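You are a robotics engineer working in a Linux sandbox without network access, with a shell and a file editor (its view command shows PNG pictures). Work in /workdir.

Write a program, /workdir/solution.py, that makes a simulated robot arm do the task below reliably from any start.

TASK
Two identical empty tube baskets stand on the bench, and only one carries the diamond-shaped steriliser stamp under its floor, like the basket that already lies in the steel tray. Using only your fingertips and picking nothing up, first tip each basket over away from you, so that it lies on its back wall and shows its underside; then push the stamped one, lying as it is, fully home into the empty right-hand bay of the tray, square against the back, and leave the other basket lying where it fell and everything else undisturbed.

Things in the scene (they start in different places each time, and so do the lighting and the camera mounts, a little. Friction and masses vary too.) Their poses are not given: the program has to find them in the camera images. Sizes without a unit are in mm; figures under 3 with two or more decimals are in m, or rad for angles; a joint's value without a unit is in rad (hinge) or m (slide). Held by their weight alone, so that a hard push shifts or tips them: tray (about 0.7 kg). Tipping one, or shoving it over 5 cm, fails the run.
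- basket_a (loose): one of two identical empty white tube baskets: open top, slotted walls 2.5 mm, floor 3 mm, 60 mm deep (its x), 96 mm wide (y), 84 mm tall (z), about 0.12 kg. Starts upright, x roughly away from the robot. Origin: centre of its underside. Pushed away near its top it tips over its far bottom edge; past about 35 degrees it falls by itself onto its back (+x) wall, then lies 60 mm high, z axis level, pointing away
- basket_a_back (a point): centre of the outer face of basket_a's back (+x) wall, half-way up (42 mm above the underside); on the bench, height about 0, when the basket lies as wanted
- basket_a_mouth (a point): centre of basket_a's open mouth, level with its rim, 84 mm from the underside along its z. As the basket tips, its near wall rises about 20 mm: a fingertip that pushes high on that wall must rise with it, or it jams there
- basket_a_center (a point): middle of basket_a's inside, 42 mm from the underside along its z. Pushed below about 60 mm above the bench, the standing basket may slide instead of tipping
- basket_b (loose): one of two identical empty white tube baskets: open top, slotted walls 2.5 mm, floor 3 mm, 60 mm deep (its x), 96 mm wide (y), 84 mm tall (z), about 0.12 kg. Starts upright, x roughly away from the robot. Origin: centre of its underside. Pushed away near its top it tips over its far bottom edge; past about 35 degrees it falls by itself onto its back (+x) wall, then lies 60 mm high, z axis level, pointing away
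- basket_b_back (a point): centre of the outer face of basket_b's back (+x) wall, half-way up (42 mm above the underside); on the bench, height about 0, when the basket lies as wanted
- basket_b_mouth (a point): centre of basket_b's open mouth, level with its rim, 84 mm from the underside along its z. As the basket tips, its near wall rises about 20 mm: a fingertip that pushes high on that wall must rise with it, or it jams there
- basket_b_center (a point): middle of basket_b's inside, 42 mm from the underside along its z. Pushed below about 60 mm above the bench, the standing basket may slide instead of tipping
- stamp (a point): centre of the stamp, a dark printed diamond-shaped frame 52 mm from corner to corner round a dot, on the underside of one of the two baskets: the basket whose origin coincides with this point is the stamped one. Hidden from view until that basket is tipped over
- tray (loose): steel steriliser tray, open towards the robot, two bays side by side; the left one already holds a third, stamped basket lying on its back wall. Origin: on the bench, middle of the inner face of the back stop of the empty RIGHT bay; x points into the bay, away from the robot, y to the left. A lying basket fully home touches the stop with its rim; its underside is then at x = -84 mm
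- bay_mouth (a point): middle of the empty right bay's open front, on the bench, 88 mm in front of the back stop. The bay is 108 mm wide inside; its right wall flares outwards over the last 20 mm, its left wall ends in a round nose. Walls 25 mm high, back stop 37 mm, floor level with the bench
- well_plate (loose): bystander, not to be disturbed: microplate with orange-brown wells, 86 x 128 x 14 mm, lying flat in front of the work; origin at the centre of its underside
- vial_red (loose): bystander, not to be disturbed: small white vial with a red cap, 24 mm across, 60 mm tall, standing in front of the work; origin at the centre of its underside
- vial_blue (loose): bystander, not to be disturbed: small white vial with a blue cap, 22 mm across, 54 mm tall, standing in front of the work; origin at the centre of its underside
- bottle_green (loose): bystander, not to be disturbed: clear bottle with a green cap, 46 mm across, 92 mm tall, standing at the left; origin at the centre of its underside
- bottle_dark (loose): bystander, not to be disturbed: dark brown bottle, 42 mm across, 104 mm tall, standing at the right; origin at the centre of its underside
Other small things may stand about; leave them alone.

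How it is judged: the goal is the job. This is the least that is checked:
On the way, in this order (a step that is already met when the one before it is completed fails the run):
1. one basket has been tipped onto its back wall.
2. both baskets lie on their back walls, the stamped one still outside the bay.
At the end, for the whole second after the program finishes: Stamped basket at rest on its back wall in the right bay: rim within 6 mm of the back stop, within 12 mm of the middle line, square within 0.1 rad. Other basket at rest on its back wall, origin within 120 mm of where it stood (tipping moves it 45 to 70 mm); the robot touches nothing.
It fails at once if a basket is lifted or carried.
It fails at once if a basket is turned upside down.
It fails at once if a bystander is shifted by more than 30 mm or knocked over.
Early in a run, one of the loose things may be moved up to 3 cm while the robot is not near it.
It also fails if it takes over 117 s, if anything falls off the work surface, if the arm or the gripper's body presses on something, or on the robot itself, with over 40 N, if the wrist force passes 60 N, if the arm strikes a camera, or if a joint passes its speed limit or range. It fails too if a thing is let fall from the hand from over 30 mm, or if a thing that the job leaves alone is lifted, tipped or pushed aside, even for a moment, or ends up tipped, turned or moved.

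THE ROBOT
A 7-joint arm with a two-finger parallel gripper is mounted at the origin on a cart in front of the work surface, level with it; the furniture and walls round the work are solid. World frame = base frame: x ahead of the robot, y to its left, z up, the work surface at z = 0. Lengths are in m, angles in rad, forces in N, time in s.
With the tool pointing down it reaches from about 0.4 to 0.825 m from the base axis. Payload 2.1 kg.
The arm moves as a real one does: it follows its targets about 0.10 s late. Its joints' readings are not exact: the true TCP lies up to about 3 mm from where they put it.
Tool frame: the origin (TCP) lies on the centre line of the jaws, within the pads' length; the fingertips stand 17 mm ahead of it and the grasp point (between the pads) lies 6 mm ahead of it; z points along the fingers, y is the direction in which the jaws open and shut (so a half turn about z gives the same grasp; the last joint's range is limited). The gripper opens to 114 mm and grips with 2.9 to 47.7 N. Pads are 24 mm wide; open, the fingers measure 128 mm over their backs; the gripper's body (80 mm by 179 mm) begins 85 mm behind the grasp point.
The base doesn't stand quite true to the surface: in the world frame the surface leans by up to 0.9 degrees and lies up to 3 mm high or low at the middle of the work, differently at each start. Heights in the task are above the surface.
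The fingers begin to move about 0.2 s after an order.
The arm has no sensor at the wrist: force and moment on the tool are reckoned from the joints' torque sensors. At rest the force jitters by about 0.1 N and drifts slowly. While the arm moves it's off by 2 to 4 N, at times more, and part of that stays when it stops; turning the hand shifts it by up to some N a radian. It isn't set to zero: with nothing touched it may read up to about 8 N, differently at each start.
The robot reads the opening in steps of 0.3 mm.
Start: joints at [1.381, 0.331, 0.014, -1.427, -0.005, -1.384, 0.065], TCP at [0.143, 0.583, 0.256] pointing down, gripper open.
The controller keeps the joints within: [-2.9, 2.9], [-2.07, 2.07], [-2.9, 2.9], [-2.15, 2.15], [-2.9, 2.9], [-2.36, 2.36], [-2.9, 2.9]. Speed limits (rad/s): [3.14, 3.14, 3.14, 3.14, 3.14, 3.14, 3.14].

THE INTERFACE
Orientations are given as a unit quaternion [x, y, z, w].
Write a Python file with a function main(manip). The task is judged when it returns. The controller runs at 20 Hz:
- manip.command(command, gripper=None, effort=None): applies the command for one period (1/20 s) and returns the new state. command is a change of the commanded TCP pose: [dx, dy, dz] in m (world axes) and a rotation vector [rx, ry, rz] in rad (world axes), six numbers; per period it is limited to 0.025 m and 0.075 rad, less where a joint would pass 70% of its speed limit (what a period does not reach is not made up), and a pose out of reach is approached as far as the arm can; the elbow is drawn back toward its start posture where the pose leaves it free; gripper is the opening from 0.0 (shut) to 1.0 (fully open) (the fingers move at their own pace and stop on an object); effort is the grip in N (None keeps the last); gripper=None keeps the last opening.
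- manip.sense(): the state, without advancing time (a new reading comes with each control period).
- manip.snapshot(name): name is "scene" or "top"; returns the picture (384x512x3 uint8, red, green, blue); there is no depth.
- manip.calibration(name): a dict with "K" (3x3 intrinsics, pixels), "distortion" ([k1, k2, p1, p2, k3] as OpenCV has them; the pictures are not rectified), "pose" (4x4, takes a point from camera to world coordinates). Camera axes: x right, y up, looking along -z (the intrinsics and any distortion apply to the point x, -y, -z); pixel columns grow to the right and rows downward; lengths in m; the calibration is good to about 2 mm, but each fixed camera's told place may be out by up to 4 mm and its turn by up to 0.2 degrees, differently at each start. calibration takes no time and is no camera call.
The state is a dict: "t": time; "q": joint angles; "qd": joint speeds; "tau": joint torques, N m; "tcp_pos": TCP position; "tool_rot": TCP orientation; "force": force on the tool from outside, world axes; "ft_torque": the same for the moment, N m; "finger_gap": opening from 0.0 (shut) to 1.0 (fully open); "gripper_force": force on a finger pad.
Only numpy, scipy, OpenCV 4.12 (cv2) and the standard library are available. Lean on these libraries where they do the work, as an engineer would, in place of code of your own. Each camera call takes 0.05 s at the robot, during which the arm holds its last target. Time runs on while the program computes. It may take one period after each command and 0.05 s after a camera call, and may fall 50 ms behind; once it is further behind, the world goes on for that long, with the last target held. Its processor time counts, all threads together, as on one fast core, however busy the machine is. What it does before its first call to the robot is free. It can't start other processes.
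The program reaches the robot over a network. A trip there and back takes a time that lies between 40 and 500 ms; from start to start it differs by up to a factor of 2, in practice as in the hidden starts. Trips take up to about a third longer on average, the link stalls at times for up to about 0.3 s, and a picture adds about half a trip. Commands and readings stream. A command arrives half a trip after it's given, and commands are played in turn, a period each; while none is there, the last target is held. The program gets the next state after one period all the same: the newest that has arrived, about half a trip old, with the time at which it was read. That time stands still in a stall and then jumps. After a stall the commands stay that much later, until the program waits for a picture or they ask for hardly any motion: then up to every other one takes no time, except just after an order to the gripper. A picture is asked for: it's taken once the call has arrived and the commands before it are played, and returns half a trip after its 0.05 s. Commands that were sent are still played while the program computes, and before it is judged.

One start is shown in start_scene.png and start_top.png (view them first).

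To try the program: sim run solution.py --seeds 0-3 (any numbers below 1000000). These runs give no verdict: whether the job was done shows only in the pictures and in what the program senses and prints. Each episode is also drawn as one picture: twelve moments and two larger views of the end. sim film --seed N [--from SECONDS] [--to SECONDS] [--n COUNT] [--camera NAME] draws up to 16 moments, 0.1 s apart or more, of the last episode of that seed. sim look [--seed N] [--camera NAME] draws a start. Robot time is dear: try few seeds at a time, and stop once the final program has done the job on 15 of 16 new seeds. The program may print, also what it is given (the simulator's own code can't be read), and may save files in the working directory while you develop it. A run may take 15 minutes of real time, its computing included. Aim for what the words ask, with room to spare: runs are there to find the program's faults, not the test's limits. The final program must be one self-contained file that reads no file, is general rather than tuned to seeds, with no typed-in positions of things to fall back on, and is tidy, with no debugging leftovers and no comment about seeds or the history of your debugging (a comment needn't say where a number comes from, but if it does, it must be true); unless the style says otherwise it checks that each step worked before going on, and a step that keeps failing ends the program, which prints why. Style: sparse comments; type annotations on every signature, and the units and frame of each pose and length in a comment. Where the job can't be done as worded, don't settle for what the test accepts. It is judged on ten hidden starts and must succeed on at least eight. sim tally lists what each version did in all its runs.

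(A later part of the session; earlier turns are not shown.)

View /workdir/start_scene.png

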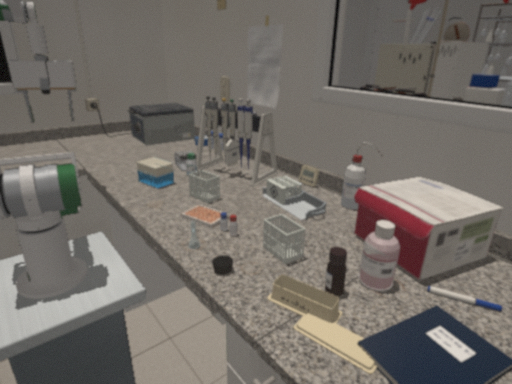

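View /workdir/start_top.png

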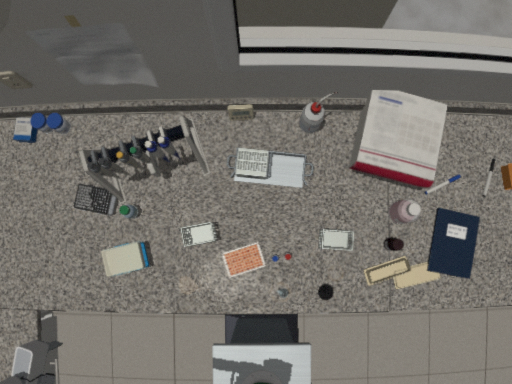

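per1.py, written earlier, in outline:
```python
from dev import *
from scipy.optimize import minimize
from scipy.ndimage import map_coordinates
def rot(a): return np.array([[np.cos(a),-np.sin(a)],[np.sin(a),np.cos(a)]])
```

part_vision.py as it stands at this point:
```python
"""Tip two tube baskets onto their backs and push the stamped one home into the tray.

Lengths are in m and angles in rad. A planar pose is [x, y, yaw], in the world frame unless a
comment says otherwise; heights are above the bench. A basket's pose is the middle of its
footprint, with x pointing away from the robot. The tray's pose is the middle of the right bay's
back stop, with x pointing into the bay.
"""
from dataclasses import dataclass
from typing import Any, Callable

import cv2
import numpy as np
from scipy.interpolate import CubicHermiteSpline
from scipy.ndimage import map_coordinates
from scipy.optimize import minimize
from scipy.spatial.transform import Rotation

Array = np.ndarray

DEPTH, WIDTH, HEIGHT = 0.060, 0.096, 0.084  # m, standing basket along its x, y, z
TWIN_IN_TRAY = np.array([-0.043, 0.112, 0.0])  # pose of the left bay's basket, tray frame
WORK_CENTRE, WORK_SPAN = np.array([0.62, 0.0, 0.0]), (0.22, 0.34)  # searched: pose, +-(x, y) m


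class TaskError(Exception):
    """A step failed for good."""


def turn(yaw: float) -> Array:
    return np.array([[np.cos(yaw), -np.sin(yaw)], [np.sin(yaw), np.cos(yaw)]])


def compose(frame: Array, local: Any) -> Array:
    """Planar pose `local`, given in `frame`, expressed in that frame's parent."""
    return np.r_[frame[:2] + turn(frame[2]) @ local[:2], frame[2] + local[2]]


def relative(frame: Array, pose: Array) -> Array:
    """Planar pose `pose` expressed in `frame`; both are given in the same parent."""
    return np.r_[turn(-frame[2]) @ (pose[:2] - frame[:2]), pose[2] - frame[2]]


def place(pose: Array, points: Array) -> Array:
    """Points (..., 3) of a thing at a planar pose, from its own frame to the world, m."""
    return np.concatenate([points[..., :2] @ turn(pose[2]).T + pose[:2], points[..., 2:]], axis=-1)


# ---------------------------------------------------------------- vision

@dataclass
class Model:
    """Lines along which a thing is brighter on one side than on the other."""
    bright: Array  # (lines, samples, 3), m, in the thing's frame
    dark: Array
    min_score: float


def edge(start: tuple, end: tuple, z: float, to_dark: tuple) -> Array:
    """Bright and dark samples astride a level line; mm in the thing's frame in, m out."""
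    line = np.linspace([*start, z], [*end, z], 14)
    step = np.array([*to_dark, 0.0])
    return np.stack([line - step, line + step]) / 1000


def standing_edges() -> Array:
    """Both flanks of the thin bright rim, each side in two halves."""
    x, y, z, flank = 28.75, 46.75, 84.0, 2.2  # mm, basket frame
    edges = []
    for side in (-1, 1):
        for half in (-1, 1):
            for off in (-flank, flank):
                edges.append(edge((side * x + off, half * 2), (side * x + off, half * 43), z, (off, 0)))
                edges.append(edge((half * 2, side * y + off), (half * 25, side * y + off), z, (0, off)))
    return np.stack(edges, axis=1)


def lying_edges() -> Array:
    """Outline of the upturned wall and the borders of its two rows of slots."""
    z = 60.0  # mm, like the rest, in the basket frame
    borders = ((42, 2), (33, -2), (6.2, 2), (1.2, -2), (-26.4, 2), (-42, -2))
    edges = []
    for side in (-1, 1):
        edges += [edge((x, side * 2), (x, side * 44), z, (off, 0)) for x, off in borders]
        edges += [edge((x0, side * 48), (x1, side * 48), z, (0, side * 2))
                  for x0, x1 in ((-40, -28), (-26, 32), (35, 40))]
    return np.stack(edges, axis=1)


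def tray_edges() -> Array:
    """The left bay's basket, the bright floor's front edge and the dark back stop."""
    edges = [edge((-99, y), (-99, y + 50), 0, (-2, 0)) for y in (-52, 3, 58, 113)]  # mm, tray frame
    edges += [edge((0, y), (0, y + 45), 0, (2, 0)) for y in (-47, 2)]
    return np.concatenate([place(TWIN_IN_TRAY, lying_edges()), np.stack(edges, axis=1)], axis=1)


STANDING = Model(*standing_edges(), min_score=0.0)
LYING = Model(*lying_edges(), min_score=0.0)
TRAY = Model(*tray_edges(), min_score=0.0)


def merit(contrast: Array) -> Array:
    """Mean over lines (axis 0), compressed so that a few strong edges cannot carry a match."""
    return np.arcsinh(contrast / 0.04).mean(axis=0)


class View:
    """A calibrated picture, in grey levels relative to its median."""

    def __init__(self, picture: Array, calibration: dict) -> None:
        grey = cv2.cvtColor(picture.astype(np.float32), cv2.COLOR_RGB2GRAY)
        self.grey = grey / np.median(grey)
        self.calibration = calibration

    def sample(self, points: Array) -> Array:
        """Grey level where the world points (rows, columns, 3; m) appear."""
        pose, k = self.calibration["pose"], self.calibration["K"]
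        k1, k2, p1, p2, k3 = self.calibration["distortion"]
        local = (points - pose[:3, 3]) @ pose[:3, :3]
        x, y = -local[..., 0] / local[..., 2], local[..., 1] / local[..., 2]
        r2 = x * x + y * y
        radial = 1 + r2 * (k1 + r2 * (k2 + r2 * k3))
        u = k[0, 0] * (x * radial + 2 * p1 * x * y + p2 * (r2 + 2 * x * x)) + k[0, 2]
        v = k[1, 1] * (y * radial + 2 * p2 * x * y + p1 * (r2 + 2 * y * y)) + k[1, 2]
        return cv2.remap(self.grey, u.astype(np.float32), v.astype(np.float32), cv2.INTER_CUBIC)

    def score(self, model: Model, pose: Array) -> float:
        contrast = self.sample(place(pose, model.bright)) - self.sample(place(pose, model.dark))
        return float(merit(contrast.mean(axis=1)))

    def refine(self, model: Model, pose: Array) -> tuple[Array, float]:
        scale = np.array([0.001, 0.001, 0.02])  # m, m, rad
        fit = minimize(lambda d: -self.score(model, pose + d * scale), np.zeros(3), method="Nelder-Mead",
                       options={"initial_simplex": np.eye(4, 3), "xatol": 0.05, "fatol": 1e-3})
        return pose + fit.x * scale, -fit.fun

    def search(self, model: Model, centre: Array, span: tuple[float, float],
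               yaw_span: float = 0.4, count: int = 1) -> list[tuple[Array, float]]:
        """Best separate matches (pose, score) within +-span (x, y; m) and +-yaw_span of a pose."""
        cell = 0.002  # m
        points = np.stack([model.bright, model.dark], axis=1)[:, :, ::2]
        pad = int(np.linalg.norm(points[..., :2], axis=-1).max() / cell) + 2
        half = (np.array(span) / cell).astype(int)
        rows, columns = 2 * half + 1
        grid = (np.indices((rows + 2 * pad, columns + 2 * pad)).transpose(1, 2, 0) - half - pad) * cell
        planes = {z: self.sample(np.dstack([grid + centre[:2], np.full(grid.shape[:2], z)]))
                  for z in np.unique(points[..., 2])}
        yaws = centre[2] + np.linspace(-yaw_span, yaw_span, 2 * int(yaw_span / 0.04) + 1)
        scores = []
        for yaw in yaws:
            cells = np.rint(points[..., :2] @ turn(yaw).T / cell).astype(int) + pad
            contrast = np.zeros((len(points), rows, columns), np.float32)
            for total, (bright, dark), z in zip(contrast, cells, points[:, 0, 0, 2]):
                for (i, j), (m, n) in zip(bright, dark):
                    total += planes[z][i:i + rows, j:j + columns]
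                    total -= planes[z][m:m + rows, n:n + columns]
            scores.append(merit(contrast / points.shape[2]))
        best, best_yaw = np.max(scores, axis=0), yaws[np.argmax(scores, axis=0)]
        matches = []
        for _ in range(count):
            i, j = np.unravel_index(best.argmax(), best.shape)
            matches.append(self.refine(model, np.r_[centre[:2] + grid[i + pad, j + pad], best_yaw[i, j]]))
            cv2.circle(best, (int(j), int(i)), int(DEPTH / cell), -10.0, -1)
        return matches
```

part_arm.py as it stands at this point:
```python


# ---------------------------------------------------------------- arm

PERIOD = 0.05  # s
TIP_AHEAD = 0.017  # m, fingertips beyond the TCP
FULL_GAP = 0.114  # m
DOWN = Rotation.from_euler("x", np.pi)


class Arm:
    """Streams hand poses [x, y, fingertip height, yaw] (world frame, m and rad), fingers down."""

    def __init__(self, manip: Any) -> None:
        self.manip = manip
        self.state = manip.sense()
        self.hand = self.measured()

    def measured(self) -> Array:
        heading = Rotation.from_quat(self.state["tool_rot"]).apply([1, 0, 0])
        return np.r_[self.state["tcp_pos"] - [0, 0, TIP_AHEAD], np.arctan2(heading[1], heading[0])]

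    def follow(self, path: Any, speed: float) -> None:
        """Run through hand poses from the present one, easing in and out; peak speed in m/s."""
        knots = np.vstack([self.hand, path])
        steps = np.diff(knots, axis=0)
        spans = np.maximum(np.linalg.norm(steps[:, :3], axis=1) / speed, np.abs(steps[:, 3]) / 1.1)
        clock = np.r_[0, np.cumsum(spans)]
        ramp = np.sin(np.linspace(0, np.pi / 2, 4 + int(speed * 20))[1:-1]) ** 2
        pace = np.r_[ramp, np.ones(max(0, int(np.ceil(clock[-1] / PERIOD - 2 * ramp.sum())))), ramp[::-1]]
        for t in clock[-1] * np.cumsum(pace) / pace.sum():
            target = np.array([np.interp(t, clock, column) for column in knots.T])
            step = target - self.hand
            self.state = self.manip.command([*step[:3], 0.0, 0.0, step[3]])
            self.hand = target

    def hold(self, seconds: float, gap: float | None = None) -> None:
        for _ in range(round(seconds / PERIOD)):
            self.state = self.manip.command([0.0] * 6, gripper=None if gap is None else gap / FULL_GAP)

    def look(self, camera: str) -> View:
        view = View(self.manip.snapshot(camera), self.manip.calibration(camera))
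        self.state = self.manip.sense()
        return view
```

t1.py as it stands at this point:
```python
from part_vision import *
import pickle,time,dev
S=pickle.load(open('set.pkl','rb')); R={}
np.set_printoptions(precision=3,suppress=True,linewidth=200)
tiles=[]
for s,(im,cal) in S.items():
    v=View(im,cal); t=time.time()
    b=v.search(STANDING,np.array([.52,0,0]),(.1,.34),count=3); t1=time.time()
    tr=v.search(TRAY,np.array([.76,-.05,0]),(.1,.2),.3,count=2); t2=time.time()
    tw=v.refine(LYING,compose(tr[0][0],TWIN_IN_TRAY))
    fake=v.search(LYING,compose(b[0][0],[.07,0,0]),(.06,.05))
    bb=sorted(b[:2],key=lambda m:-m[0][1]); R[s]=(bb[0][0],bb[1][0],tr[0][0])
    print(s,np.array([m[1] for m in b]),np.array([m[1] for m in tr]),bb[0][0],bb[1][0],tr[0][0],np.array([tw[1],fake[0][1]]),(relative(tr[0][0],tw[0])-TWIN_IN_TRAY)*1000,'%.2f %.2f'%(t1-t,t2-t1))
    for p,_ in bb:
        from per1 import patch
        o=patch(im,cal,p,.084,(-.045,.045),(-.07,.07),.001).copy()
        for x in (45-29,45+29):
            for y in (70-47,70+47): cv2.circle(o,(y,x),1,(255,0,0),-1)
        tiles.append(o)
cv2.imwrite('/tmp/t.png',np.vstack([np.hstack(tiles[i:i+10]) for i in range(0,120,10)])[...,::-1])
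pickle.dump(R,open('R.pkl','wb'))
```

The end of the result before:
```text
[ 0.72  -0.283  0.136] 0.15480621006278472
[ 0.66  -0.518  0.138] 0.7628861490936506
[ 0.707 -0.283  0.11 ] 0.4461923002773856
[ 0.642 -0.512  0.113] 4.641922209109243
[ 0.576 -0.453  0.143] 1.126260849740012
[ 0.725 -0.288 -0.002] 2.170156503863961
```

```bash
cd /workdir; python3 - <<'E'
s=open('part_vision.py').read()
s=s.replace("from typing import Any, Callable","from typing import Any").replace("from scipy.interpolate import CubicHermiteSpline\nfrom scipy.ndimage import map_coordinates\n","")
s=s.replace('''WORK_CENTRE, WORK_SPAN = np.array([0.62, 0.0, 0.0]), (0.22, 0.34)  # searched: pose, +-(x, y) m
''','''WORK_CENTRE, WORK_SPAN = np.array([0.63, 0.0, 0.0]), (0.21, 0.32)  # area searched: middle, +-(x, y)
''')
s=s.replace('''    """A calibrated picture, in grey levels relative to its median."""''','''    """A calibrated picture: its brightest colour channel, relative to the median."""''')
s=s.replace("grey = cv2.cvtColor(picture.astype(np.float32), cv2.COLOR_RGB2GRAY)","grey = picture.max(axis=2).astype(np.float32)")
s=s.replace("standing_edges(), min_score=0.0","standing_edges(), min_score=1.1").replace("lying_edges(), min_score=0.0","lying_edges(), min_score=1.5").replace("tray_edges(), min_score=0.0","tray_edges(), min_score=1.5")
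s+='''
    def find(self, model: Model, name: str, centre: Array, span: tuple[float, float]) -> Array:
        pose, score = self.search(model, centre, span)[0]
        if score < model.min_score:
            raise TaskError(f"cannot see the {name} (match {score:.2f})")
        return pose

    def stamp_contrast(self, basket: Array) -> float:
        """How much darker a diamond on a lying basket's underside is than all four corners, 0..1."""
        along = np.linspace(0.1, 0.9, 5)
        quadrants = np.array([[1, 1], [1, -1], [-1, 1], [-1, -1]])[:, None]
        frame = quadrants * np.c_[along, 1 - along] * 0.021  # m, (y, z) from the underside's middle
        blank = quadrants * np.c_[0.038 - 0.014 * along, 0.023 * along]
        face = np.insert(np.concatenate([frame, blank]) + [0, DEPTH / 2], 0, -HEIGHT / 2, axis=2)
        points = place(basket, face)
        best = 0.0
        for dx in np.linspace(-0.016, 0.016, 17):  # m, disagreement between the two cameras
            for dz in np.linspace(-0.010, 0.010, 11):
                dark, bright = self.sample(points + [dx, 0, dz]).mean(axis=1).reshape(2, 4)
                best = max(best, float(np.min(1 - dark / bright)))
        return best
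'''
open('part_vision.py','w').write(s)
E
cat > part_arm.py <<'E'


# ---------------------------------------------------------------- arm

PERIOD = 0.05  # s
TIP_AHEAD = 0.017  # m, fingertips beyond the TCP
HALF_FINGER = 0.012  # m, TCP to the fingers' pushing edge
FULL_GAP = 0.114  # m
MAX_FORCE = 20.0  # N, change in the estimated force that counts as a collision
TRAVEL_SPEED, APPROACH_SPEED, PUSH_SPEED = 0.28, 0.12, 0.05  # m/s
TURN_SPEED = 1.1  # rad/s
TRAVEL_HEIGHT = 0.115  # m, fingertips
LOOKOUT = np.array([0.40, 0.0, 0.20, 0.0])  # hand pose that leaves both cameras a clear view


class Arm:
    """Streams hand poses [x, y, fingertip height, yaw] (world frame, m and rad), fingers down."""

    def __init__(self, manip: Any) -> None:
        self.manip = manip
        self.state = manip.sense()
        self.hand = self.measured()
        self.offset = np.zeros(2)  # m, world: where the arm finds a thing minus where it is seen

    def measured(self) -> Array:
        heading = Rotation.from_quat(self.state["tool_rot"]).apply([1, 0, 0])
        return np.r_[self.state["tcp_pos"] - [0, 0, TIP_AHEAD], np.arctan2(heading[1], heading[0])]

    def hand_at(self, seen: Array, height: float) -> Array:
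        """Hand pose for a planar pose as the top camera sees it."""
        return np.r_[seen[:2] + self.offset, height, seen[2]]

    def follow(self, path: Any, speed: float, guarded: bool = True) -> None:
        """Run through hand poses from the present one, easing in and out; peak speed in m/s."""
        knots = np.vstack([self.hand, path])
        steps = np.diff(knots, axis=0)
        spans = np.maximum(np.linalg.norm(steps[:, :3], axis=1) / speed, np.abs(steps[:, 3]) / TURN_SPEED)
        clock = np.r_[0, np.cumsum(spans)]
        ramp = np.sin(np.linspace(0, np.pi / 2, 6 + int(speed * 15))[1:-1]) ** 2
        cruise = np.ones(max(0, int(np.ceil(clock[-1] / PERIOD - 2 * ramp.sum()))))
        pace = np.r_[ramp, cruise, ramp[::-1]]
        free_force = self.state["force"]
        for t in clock[-1] * np.cumsum(pace) / pace.sum():
            target = np.array([np.interp(t, clock, column) for column in knots.T])
            step = target - self.hand
            self.state = self.manip.command([*step[:3], 0.0, 0.0, step[3]])
            self.hand = target
            if guarded and np.linalg.norm(self.state["force"] - free_force) > MAX_FORCE:
                back = 0.03 * step[:3] / (np.linalg.norm(step[:3]) + 1e-9)
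                self.follow([self.hand - np.r_[back, 0]], APPROACH_SPEED, guarded=False)
                raise TaskError("the hand ran into something")

    def lift(self) -> None:
        if self.hand[2] < TRAVEL_HEIGHT:
            self.follow([np.r_[self.hand[:2], TRAVEL_HEIGHT, self.hand[3]]], TRAVEL_SPEED)

    def reach(self, hand: Array, gap: float) -> None:
        """Set the finger gap (m), cross over to a hand pose and come straight down to it."""
        self.state = self.manip.command([0.0] * 6, gripper=gap / FULL_GAP)
        self.follow([np.r_[hand[:2], TRAVEL_HEIGHT, hand[3]]], TRAVEL_SPEED)
        self.follow([hand], APPROACH_SPEED)

    def look(self, hand: Array = LOOKOUT) -> View:
        """Come to rest at a hand pose and take a picture from the top."""
        self.lift()
        self.follow([hand], TRAVEL_SPEED)
        for _ in range(7):
            self.manip.command([0.0] * 6)
        view = self.picture("top")
        self.state = self.manip.sense()
        if np.abs(self.state["qd"]).max() < 0.03:
            self.hand = self.measured()
        return view

    def picture(self, camera: str) -> View:
        return View(self.manip.snapshot(camera), self.manip.calibration(camera))
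E
cat > part_task.py <<'E'


# ---------------------------------------------------------------- task

STANDOFF = 0.014  # m, fingers to basket when they come down
FALL = np.array([0.080, 0.0, 0.0])  # pose of a tipped basket in the frame it had standing
# x of the lying basket's middle in the tray frame, m
LANE_X = -0.158  # crossing in front of the tray
GATE_X = -0.140  # rim just short of the bay's mouth
NEAR_X = -0.054  # last look before the back stop
HOME_X = -HEIGHT / 2
LANE_MARGIN = 0.012  # m, wanted between the two baskets as one passes the other
MAX_DRIFT = 0.25  # sideways travel per unit of push that two fingertips can impose
MAX_CURVATURE = 6.0  # rad/m, likewise for turning


@dataclass
class Face:
    """A wall to push on."""
    heading: float  # rad, direction of the push in the basket frame
    distance: float  # m, from the basket's middle
    height: float  # m, fingertips
    gap: float  # m, between the fingers


UNDERSIDE = Face(0.0, HEIGHT / 2, 0.025, 0.056)
# Side walls are pushed high so that the gripper's body passes over the clutter beside the work.
LEFT_SIDE = Face(-np.pi / 2, WIDTH / 2, 0.040, 0.052)
RIGHT_SIDE = Face(np.pi / 2, WIDTH / 2, 0.046, 0.052)
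STANDING_LEFT_SIDE = Face(-np.pi / 2, WIDTH / 2, 0.025, 0.022)


def push(arm: Arm, face: Face, route: list[Array], speed: float = PUSH_SPEED) -> None:
    """Push a basket along a route of planar poses (world) that starts where it is now."""
    # On a side wall the hand is turned half round: its rear bracket then rides over the basket.
    hand_yaw = -face.heading

    def hand(basket: Array, clearance: float) -> Array:
        behind = turn(face.heading) @ [-face.distance - HALF_FINGER - clearance, 0]
        return arm.hand_at(compose(basket, [*behind, hand_yaw]), face.height)

    arm.reach(hand(route[0], STANDOFF), face.gap)
    arm.follow([hand(pose, 0.0) for pose in route], speed)
    arm.follow([hand(route[-1], 0.0)], speed)
    arm.follow([hand(route[-1], 0.010)], APPROACH_SPEED)


def steer(start: Array, goal: Array, face: Face) -> list[Array]:
    """Poses (tray frame) of a two-finger push that ends level with the goal, closing in on it."""
    step, settle = 0.001, 0.008  # m
    ahead, aside = turn(face.heading).T
    route = [start]
    while (remaining := (goal - route[-1])[:2] @ ahead) > 1e-4:
        pose = route[-1]
        error = goal - pose
        length = min(step, remaining)
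        drift = np.clip(error[:2] @ aside / settle + error[2], -MAX_DRIFT, MAX_DRIFT)
        curvature = np.clip(error[2] / settle, -MAX_CURVATURE, MAX_CURVATURE)
        route.append(compose(pose, length * np.r_[ahead + drift * aside, curvature]))
    return route


def tipping_path(arm: Arm, basket: Array, height: float) -> list[Array]:
    """Hand poses that carry a point `height` m up the near wall over the far bottom edge."""
    radius = np.hypot(DEPTH, height)
    angles = np.linspace(np.arctan2(height, DEPTH), np.pi / 2, 12)
    tips = [(-DEPTH - STANDOFF, height - STANDOFF * DEPTH / height),  # m, (x, z) from that edge
            *zip(-radius * np.cos(angles), radius * np.sin(angles)), (0.015, radius)]
    return [arm.hand_at(compose(basket, [x + DEPTH / 2 - HALF_FINGER, 0, 0]), z) for x, z in tips]


def inspect_standing(arm: Arm, basket: Array) -> Array:
    """Pose of a standing basket, measured afresh with the hand already next to it."""
    view = arm.look(np.r_[basket[0] - 0.105, basket[1], TRAVEL_HEIGHT, 0.0])
    return view.find(STANDING, "standing basket", basket * [1, 1, 0], (0.04, 0.04))


def tip(arm: Arm, basket: Array) -> Array:
    """Tip a standing basket onto its back wall and return its lying pose."""
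    for height in (0.069, 0.063, 0.074):  # m, where the fingertips meet the wall
        basket = inspect_standing(arm, basket)
        path = tipping_path(arm, basket, height)
        arm.reach(path[0], UNDERSIDE.gap)
        arm.follow(path[1:], PUSH_SPEED)
        view = arm.look()
        lying, lying_score = view.search(LYING, compose(basket, FALL), (0.05, 0.04))[0]
        basket, standing_score = view.search(STANDING, compose(basket, FALL / 2), (0.06, 0.04))[0]
        print("DBG tip", lying, lying_score, basket, standing_score, arm.state["t"])
        if lying_score > max(LYING.min_score, standing_score):
            return lying
    raise TaskError("a basket would not tip over")


def lane_gap(tray: Array, lying: Array) -> float:
    """Room (m) between a basket lying on the right and one lined up with the bay."""
    corners = np.array([[-HEIGHT / 2, WIDTH / 2, 0], [HEIGHT / 2, WIDTH / 2, 0]])
    return float(-WIDTH / 2 - place(relative(tray, lying), corners)[:, 1].max())


def clear_lane(arm: Arm, basket: Array, tray: Array) -> Array:
    """Slide the standing right basket aside if it would fall across the way into the bay."""
    for _ in range(3):
        view = arm.look()
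        tray = view.find(TRAY, "tray", tray, (0.04, 0.04))
        basket = view.find(STANDING, "standing basket", basket, (0.05, 0.05))
        shortfall = LANE_MARGIN - lane_gap(tray, compose(basket, FALL))
        print("DBG lane", basket, shortfall)
        if shortfall <= 0:
            return basket
        route = [basket, compose(basket, [0, -shortfall - 0.008, 0])]
        push(arm, STANDING_LEFT_SIDE, route)
        basket = route[-1]
    raise TaskError("the right basket would block the way into the bay")


def stamped_index(arm: Arm, baskets: list[Array]) -> int:
    """Which of the lying baskets has the stamp; a shadow is ruled out by moving the arm."""
    for shift in (0.0, -0.08, 0.08):  # m
        if shift:
            arm.look(LOOKOUT + [0, shift, 0.05, 0])
        view = arm.picture("scene")
        contrast = [view.stamp_contrast(basket) for basket in baskets]
        print("DBG stamp", contrast)
        if max(contrast) > max(STAMP_CONTRAST, 2 * min(contrast)):
            return int(np.argmax(contrast))
    raise TaskError(f"cannot tell which basket is stamped (contrasts {np.round(contrast, 2)})")


STAMP_CONTRAST = 0.10


def next_push(pose: Array, side: float) -> tuple[Face, Array, float]:
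    """Face, goal pose and speed for a basket at `pose` (tray frame) that came from y's `side`."""
    x, y, yaw = pose
    if x < GATE_X + 0.012:
        if side * y > 0.003 + 0.7 * MAX_DRIFT * max(0.0, GATE_X - x):
            stop_short = 0.004 if side * y > 0.03 else 0.0
            return LEFT_SIDE if side > 0 else RIGHT_SIDE, np.array([LANE_X, side * stop_short, 0]), 0.07
        if x < GATE_X - 0.012 and (abs(y) > 0.003 or abs(yaw) > 0.05):
            return UNDERSIDE, np.array([GATE_X, 0, 0]), PUSH_SPEED
    if x < NEAR_X - 0.012:
        return UNDERSIDE, np.array([NEAR_X, 0, 0]), PUSH_SPEED
    return UNDERSIDE, np.array([HOME_X + 0.0005, y, 0]), 0.025


def push_home(arm: Arm, basket: Array, tray: Array) -> None:
    """Push, look and correct until the basket lies square against the back stop."""
    side = np.sign(relative(tray, basket)[1])
    direction = np.zeros(2)
    for _ in range(9):
        view = arm.look()
        tray = view.find(TRAY, "tray", tray, (0.04, 0.04))
        seen = view.find(LYING, "stamped basket", basket, (0.035, 0.035))
        arm.offset += direction * np.clip((basket - seen)[:2] @ direction, -0.008, 0.008)
        pose = relative(tray, seen)
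        print("DBG home", pose, "miss", relative(basket, seen), "off", arm.offset, "tray", tray, view.score(LYING, seen), arm.state["t"])
        if pose[0] > HOME_X - 0.002 and abs(pose[1]) < 0.009 and abs(pose[2]) < 0.05:
            return
        if arm.state["t"] > 104:
            break
        face, goal, speed = next_push(pose, side)
        route = [compose(tray, waypoint) for waypoint in steer(pose, goal, face)]
        push(arm, face, route, speed)
        basket = route[-1]
        direction = turn(basket[2] + face.heading)[:, 0]
    raise TaskError(f"the basket did not get home; its pose in the tray is {np.round(pose, 3)}")


def run(arm: Arm) -> None:
    arm.follow([[0.33, 0.36, LOOKOUT[2], arm.hand[3] / 2], LOOKOUT], TRAVEL_SPEED)
    view = arm.look()
    tray = view.find(TRAY, "tray", WORK_CENTRE, WORK_SPAN)
    in_front = np.array([tray[0] - 0.26, WORK_CENTRE[1], 0.0])
    left, right = (view.find(STANDING, "standing basket", in_front + [0, side * WORK_SPAN[1] / 2, 0],
                             (0.10, WORK_SPAN[1] / 2)) for side in (1, -1))
    print("DBG start", left, right, tray)
    left = tip(arm, left)
    if arm.picture("scene").stamp_contrast(left) > STAMP_CONTRAST:
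        right = clear_lane(arm, right, tray)
    baskets = [left, tip(arm, right)]
    stamped = stamped_index(arm, baskets)
    push_home(arm, baskets[stamped], tray)
    other = baskets[1 - stamped]
    print("DBG other", relative(other, arm.picture("top").find(LYING, "other basket", other, (0.03, 0.03))))
    print(f"Done: the {('left', 'right')[stamped]} basket had the stamp and is home.")


def main(manip: Any) -> None:
    arm = Arm(manip)
    try:
        run(arm)
    except TaskError as error:
        print(f"Stopped: {error}.")
        arm.lift()
E
cat > build.sh <<'E'
cat part_vision.py part_arm.py part_task.py > full.py; cat full.py part_log.py > exp.py
E
sh build.sh; cat > t2.py <<'E'
from full import *
import pickle,time,glob
np.set_printoptions(precision=3,suppress=True,linewidth=200)
S=pickle.load(open('set.pkl','rb')); R=pickle.load(open('R.pkl','rb'))
rows=[]
for s,(im,cal) in S.items():
    v=View(im,cal); t=time.time()
    tr=v.search(TRAY,WORK_CENTRE,WORK_SPAN,count=2)
    f=np.array([tr[0][0][0]-.26,0,0]); bs=[v.search(STANDING,f+[0,k*.16,0],(.1,.16),count=2) for k in (1,-1)]
    tw=compose(tr[0][0],TWIN_IN_TRAY)
    rows.append([s,tr[0][1],tr[1][1],bs[0][0][1],bs[0][1][1],bs[1][0][1],bs[1][1][1],*(np.abs(np.r_[bs[0][0][0]-R[s][0],bs[1][0][0]-R[s][1],tr[0][0]-R[s][2]])*1000),v.search(STANDING,tw-[.04,0,0],(.06,.04))[0][1]-v.score(LYING,tw),time.time()-t])
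A=np.array(rows); print(A.min(0));print(A.max(0)); print(np.sort(A[:,3]-A[:,4])[:4],np.sort(A[:,5]-A[:,6])[:4])
d=pickle.load(open(glob.glob('data/r*')[0],'rb'))
for n,im,cal,s,k in d['im'][-3:]:
    v=View(im,cal); print([v.stamp_contrast(np.array(p)) for p in ([ 0.6054,  0.2346, -0.1688],[ 0.5782, -0.2146, -0.2163],compose(R[2][2],TWIN_IN_TRAY))])
for s in range(0,60,4):
  for b in R[s][:2]:
    p=relative(R[s][2],compose(b,FALL)); side=np.sign(p[1]); o=[p]
    for k in range(6):
        f,g,_=next_push(p,side); p=steer(p,g,f)[-1]; o.append(p)
        if p[0]>-.044: break
    print(*o)
E
OMP_NUM_THREADS=1 python3 t2.py
```

```text
[ 0.     2.155  0.982  1.375  0.908  1.387  0.914  0.001  0.002  0.064  0.002  0.001  0.034  0.     0.     0.    -1.874  0.518]
[59.     2.951  1.589  2.82   1.726  2.775  1.464  0.2    0.477  6.356  0.44   0.19  11.591  2.417  2.012 19.438 -0.245  0.958]
[0.094 0.238 0.381 0.406] [0.318 0.413 0.428 0.464]
[0.010926306247711182, 0.2490057349205017, 0.26150333881378174]
[0.011507213115692139, 0.24807345867156982, 0.18593519926071167]
[0.01527416706085205, 0.2489091157913208, 0.24656790494918823]
[-0.19   0.218 -0.046] [-0.158  0.004 -0.   ] [-0.14   0.001 -0.   ] [-0.054  0.    -0.   ] [-0.042  0.    -0.   ]
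[-0.184 -0.156  0.091] [-0.158 -0.004  0.   ] [-0.14  -0.001  0.   ] [-0.054 -0.     0.   ] [-0.042 -0.     0.   ]
[-0.22   0.235  0.067] [-0.161  0.004  0.   ] [-0.14  0.    0.  ] [-0.054  0.     0.   ] [-0.042  0.     0.   ]
[-0.167 -0.177 -0.038] [-0.158 -0.004 -0.   ] [-0.14  -0.001 -0.   ] [-0.054 -0.    -0.   ] [-0.042 -0.    -0.   ]
[-0.149  0.234 -0.127] [-0.158  0.004 -0.   ] [-0.14   0.001 -0.   ] [-0.054  0.    -0.   ] [-0.042  0.    -0.   ]
[-0.21  -0.177 -0.17 ] [-0.163 -0.004 -0.   ] [-0.14 -0.   -0.  ] [-0.054 -0.    -0.   ] [-0.042 -0.    -0.   ]
[-0.199  0.207  0.098] [-0.158  0.004  0.   ] [-0.14   0.001  0.   ] [-0.054  0.     0.   ] [-0.042  0.     0.   ]
[-0.147 -0.187 -0.077] [-0.158 -0.004 -0.   ] [-0.14  -0.001 -0.   ] [-0.054 -0.    -0.   ] [-0.042 -0.    -0.   ]
[-0.19   0.248  0.116] [-0.158  0.004  0.   ] [-0.14   0.001  0.   ] [-0.054  0.     0.   ] [-0.042  0.     0.   ]
[-0.203 -0.121  0.186] [-0.177 -0.004  0.   ] [-0.14 -0.    0.  ] [-0.054 -0.     0.   ] [-0.042 -0.     0.   ]
[-0.183  0.263  0.211] [-0.158  0.004  0.   ] [-0.14   0.001  0.   ] [-0.054  0.     0.   ] [-0.042  0.     0.   ]
[-0.172 -0.156 -0.109] [-0.158 -0.004 -0.   ] [-0.14  -0.001 -0.   ] [-0.054 -0.    -0.   ] [-0.042 -0.    -0.   ]
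[-0.176  0.278 -0.039] [-0.158  0.004 -0.   ] [-0.14   0.001 -0.   ] [-0.054  0.    -0.   ] [-0.042  0.    -0.   ]
[-0.172 -0.137 -0.178] [-0.158 -0.004 -0.   ] [-0.14  -0.001 -0.   ] [-0.054 -0.    -0.   ] [-0.042 -0.    -0.   ]
[-0.241  0.214  0.247] [-0.183  0.004  0.   ] [-0.14  0.    0.  ] [-0.054  0.     0.   ] [-0.042  0.     0.   ]
[-0.178 -0.167  0.321] [-0.158 -0.004  0.   ] [-0.14  -0.001  0.   ] [-0.054 -0.     0.   ] [-0.042 -0.     0.   ]
[-0.179  0.29   0.107] [-0.158  0.004  0.   ] [-0.14   0.001  0.   ] [-0.054  0.     0.   ] [-0.042  0.     0.   ]
[-0.158 -0.16   0.045] [-0.158 -0.004  0.   ] [-0.14  -0.001  0.   ] [-0.054 -0.     0.   ] [-0.042 -0.     0.   ]
[-0.174  0.27  -0.014] [-0.158  0.004 -0.   ] [-0.14   0.001 -0.   ] [-0.054  0.    -0.   ] [-0.042  0.    -0.   ]
[-0.185 -0.151  0.198] [-0.158 -0.004  0.   ] [-0.14  -0.001  0.   ] [-0.054 -0.     0.   ] [-0.042 -0.     0.   ]
[-0.212  0.251  0.043] [-0.158  0.004  0.   ] [-0.14   0.001  0.   ] [-0.054  0.     0.   ] [-0.042  0.     0.   ]
[-0.169 -0.182 -0.055] [-0.158 -0.004 -0.   ] [-0.14  -0.001 -0.   ] [-0.054 -0.    -0.   ] [-0.042 -0.    -0.   ]
[-0.152  0.319 -0.17 ] [-0.158  0.004 -0.   ] [-0.14   0.001 -0.   ] [-0.054  0.    -0.   ] [-0.042  0.    -0.   ]
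[-0.18  -0.114 -0.199] [-0.158 -0.004 -0.   ] [-0.14  -0.001 -0.   ] [-0.054 -0.    -0.   ] [-0.042 -0.    -0.   ]
[-0.178  0.309 -0.048] [-0.158  0.004 -0.   ] [-0.14   0.001 -0.   ] [-0.054  0.    -0.   ] [-0.042  0.    -0.   ]
[-0.202 -0.116 -0.063] [-0.174 -0.004 -0.   ] [-0.14 -0.   -0.  ] [-0.054 -0.    -0.   ] [-0.042 -0.    -0.   ]
[-0.219  0.263  0.111] [-0.158  0.004  0.   ] [-0.14   0.001  0.   ] [-0.054  0.     0.   ] [-0.042  0.     0.   ]
[-0.18  -0.168 -0.093] [-0.158 -0.004 -0.   ] [-0.14  -0.001 -0.   ] [-0.054 -0.    -0.   ] [-0.042 -0.    -0.   ]
[-0.174  0.301  0.005] [-0.158  0.004  0.   ] [-0.14   0.001  0.   ] [-0.054  0.     0.   ] [-0.042  0.     0.   ]
[-0.194 -0.122 -0.092] [-0.163 -0.004 -0.   ] [-0.14 -0.   -0.  ] [-0.054 -0.    -0.   ] [-0.042 -0.    -0.   ]
```

```bash
cd /workdir; sim run exp.py --seeds 2,46 || sim run exp.py --seeds 2
```

```text
seed 2: ran (52.92 s, 0.83 s of it while the program computed)
  peaks (forces smoothed over 0.04 s; joint_speed as a share of its limit): {'wrist_N': 2.81, 'joint_speed': 0.31}
  printed:
    DBG start [ 0.5116  0.2221 -0.1609] [ 0.4988 -0.198  -0.202 ] [ 0.7655 -0.0731 -0.1004]
    DBG tip [ 0.6085  0.2331 -0.1855] 2.9877233505249023 [ 0.5926  0.205  -0.2148] 1.4113125801086426 13.5833
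    DBG tip [ 0.5778 -0.215  -0.2204] 2.9579966068267822 [ 0.5794 -0.2391 -0.2   ] 1.453007459640503 22.6917
    DBG stamp [0.00897216796875, 0.24953395128250122]
    DBG home [-0.1725 -0.16   -0.12  ] miss [0. 0. 0.] off [0. 0.] tray [ 0.7655 -0.0731 -0.1004] 2.9517197608947754 24.6167
    DBG home [-0.1568 -0.0008 -0.0052] miss [ 0.0013  0.0032 -0.0049] off [-0.0003 -0.0032] tray [ 0.7655 -0.0731 -0.1   ] 2.9653797149658203 34.8667
    DBG home [-0.0523 -0.001  -0.0056] miss [ 0.0016 -0.001  -0.0063] off [-0.0019 -0.003 ] tray [ 0.7654 -0.0732 -0.1007] 2.9781084060668945 43.425
    DBG home [-0.0402 -0.0017  0.0078] miss [-0.0007 -0.0004 -0.0074] off [-0.0012 -0.0031] tray [ 0.7634 -0.0733 -0.1172] 2.9119272232055664 50.9583
    DBG other [-0.      0.     -0.0014]
    Done: the right basket had the stamp and is home.
    data/r218695_2076.pkl
seed 46: ran (59.85 s, 1.14 s of it while the program computed)
  peaks (forces smoothed over 0.04 s; joint_speed as a share of its limit): {'wrist_N': 3.78, 'joint_speed': 0.3}
  printed:
    DBG start [0.5242 0.1814 0.011 ] [ 0.5074 -0.1969  0.1266] [ 0.7842 -0.0916  0.039 ]
    DBG tip [0.6027 0.182  0.0163] 2.6459298133850098 [0.576  0.1697 0.0169] 1.0404589176177979 13.7417
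    DBG tip [ 0.5888 -0.187   0.1186] 2.859989643096924 [ 0.593  -0.1635  0.0967] 1.292598009109497 23.1167
    DBG stamp [0.016306161880493164, 0.2702392339706421]
    DBG home [-0.196  -0.102   0.0772] miss [0. 0. 0.] off [0. 0.] tray [ 0.7804 -0.0771  0.0414] 2.8602101802825928 25.2333
    DBG home [-0.1713 -0.0063 -0.0085] miss [ 0.0009 -0.0023 -0.0082] off [-0.0001  0.0023] tray [ 0.7804 -0.077   0.0418] 2.8185243606567383 34.325
    DBG home [-0.1399  0.0005 -0.0087] miss [ 0.0004  0.0006 -0.0068] off [-0.0005  0.0023] tray [ 0.7807 -0.0769  0.0435] 2.668433427810669 41.4
    DBG home [-0.0535 -0.0008  0.005 ] miss [-0.0003 -0.0008 -0.0012] off [-0.0002  0.0023] tray [ 0.7799 -0.0774  0.0372] 2.70451021194458 49.8833
    DBG home [-0.041  -0.0011  0.0147] miss [-0.0005 -0.0002  0.0038] off [0.0003 0.0023] tray [ 0.779  -0.0776  0.0273] 2.6400041580200195 57.8417
    DBG other [0. 0. 0.]
    Done: the right basket had the stamp and is home.
    data/r218705_2077.pkl
seed 2 drawn, picture: /workdir/pics/film_7_2.png
seed 46 drawn, picture: /workdir/pics/film_7_46.png
2 run
```

View /workdir/pics/film_7_2.png

```bash
cd /workdir; cat > show.py <<'E'
import sys
from full import *
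import pickle
from per1 import patch
rows=[]
for f in sys.argv[2:]:
    d=pickle.load(open(f,'rb')); tops=[i for i in d['im'] if i[0]=='top']
    t=View(tops[-1][1],tops[-1][2]).search(TRAY,WORK_CENTRE,WORK_SPAN)[0][0]
    rows.append(np.hstack([patch(i[1],i[2],t,.03,(-.2,.03),(-.13,.2),.0007) for i in tops[-int(sys.argv[1])-1:-1]]))
cv2.imwrite('/tmp/t.png',np.vstack(rows)[...,::-1])
E
python3 show.py 3 data/r218695_2076.pkl data/r218705_2077.pkl
```

View /tmp/t.png

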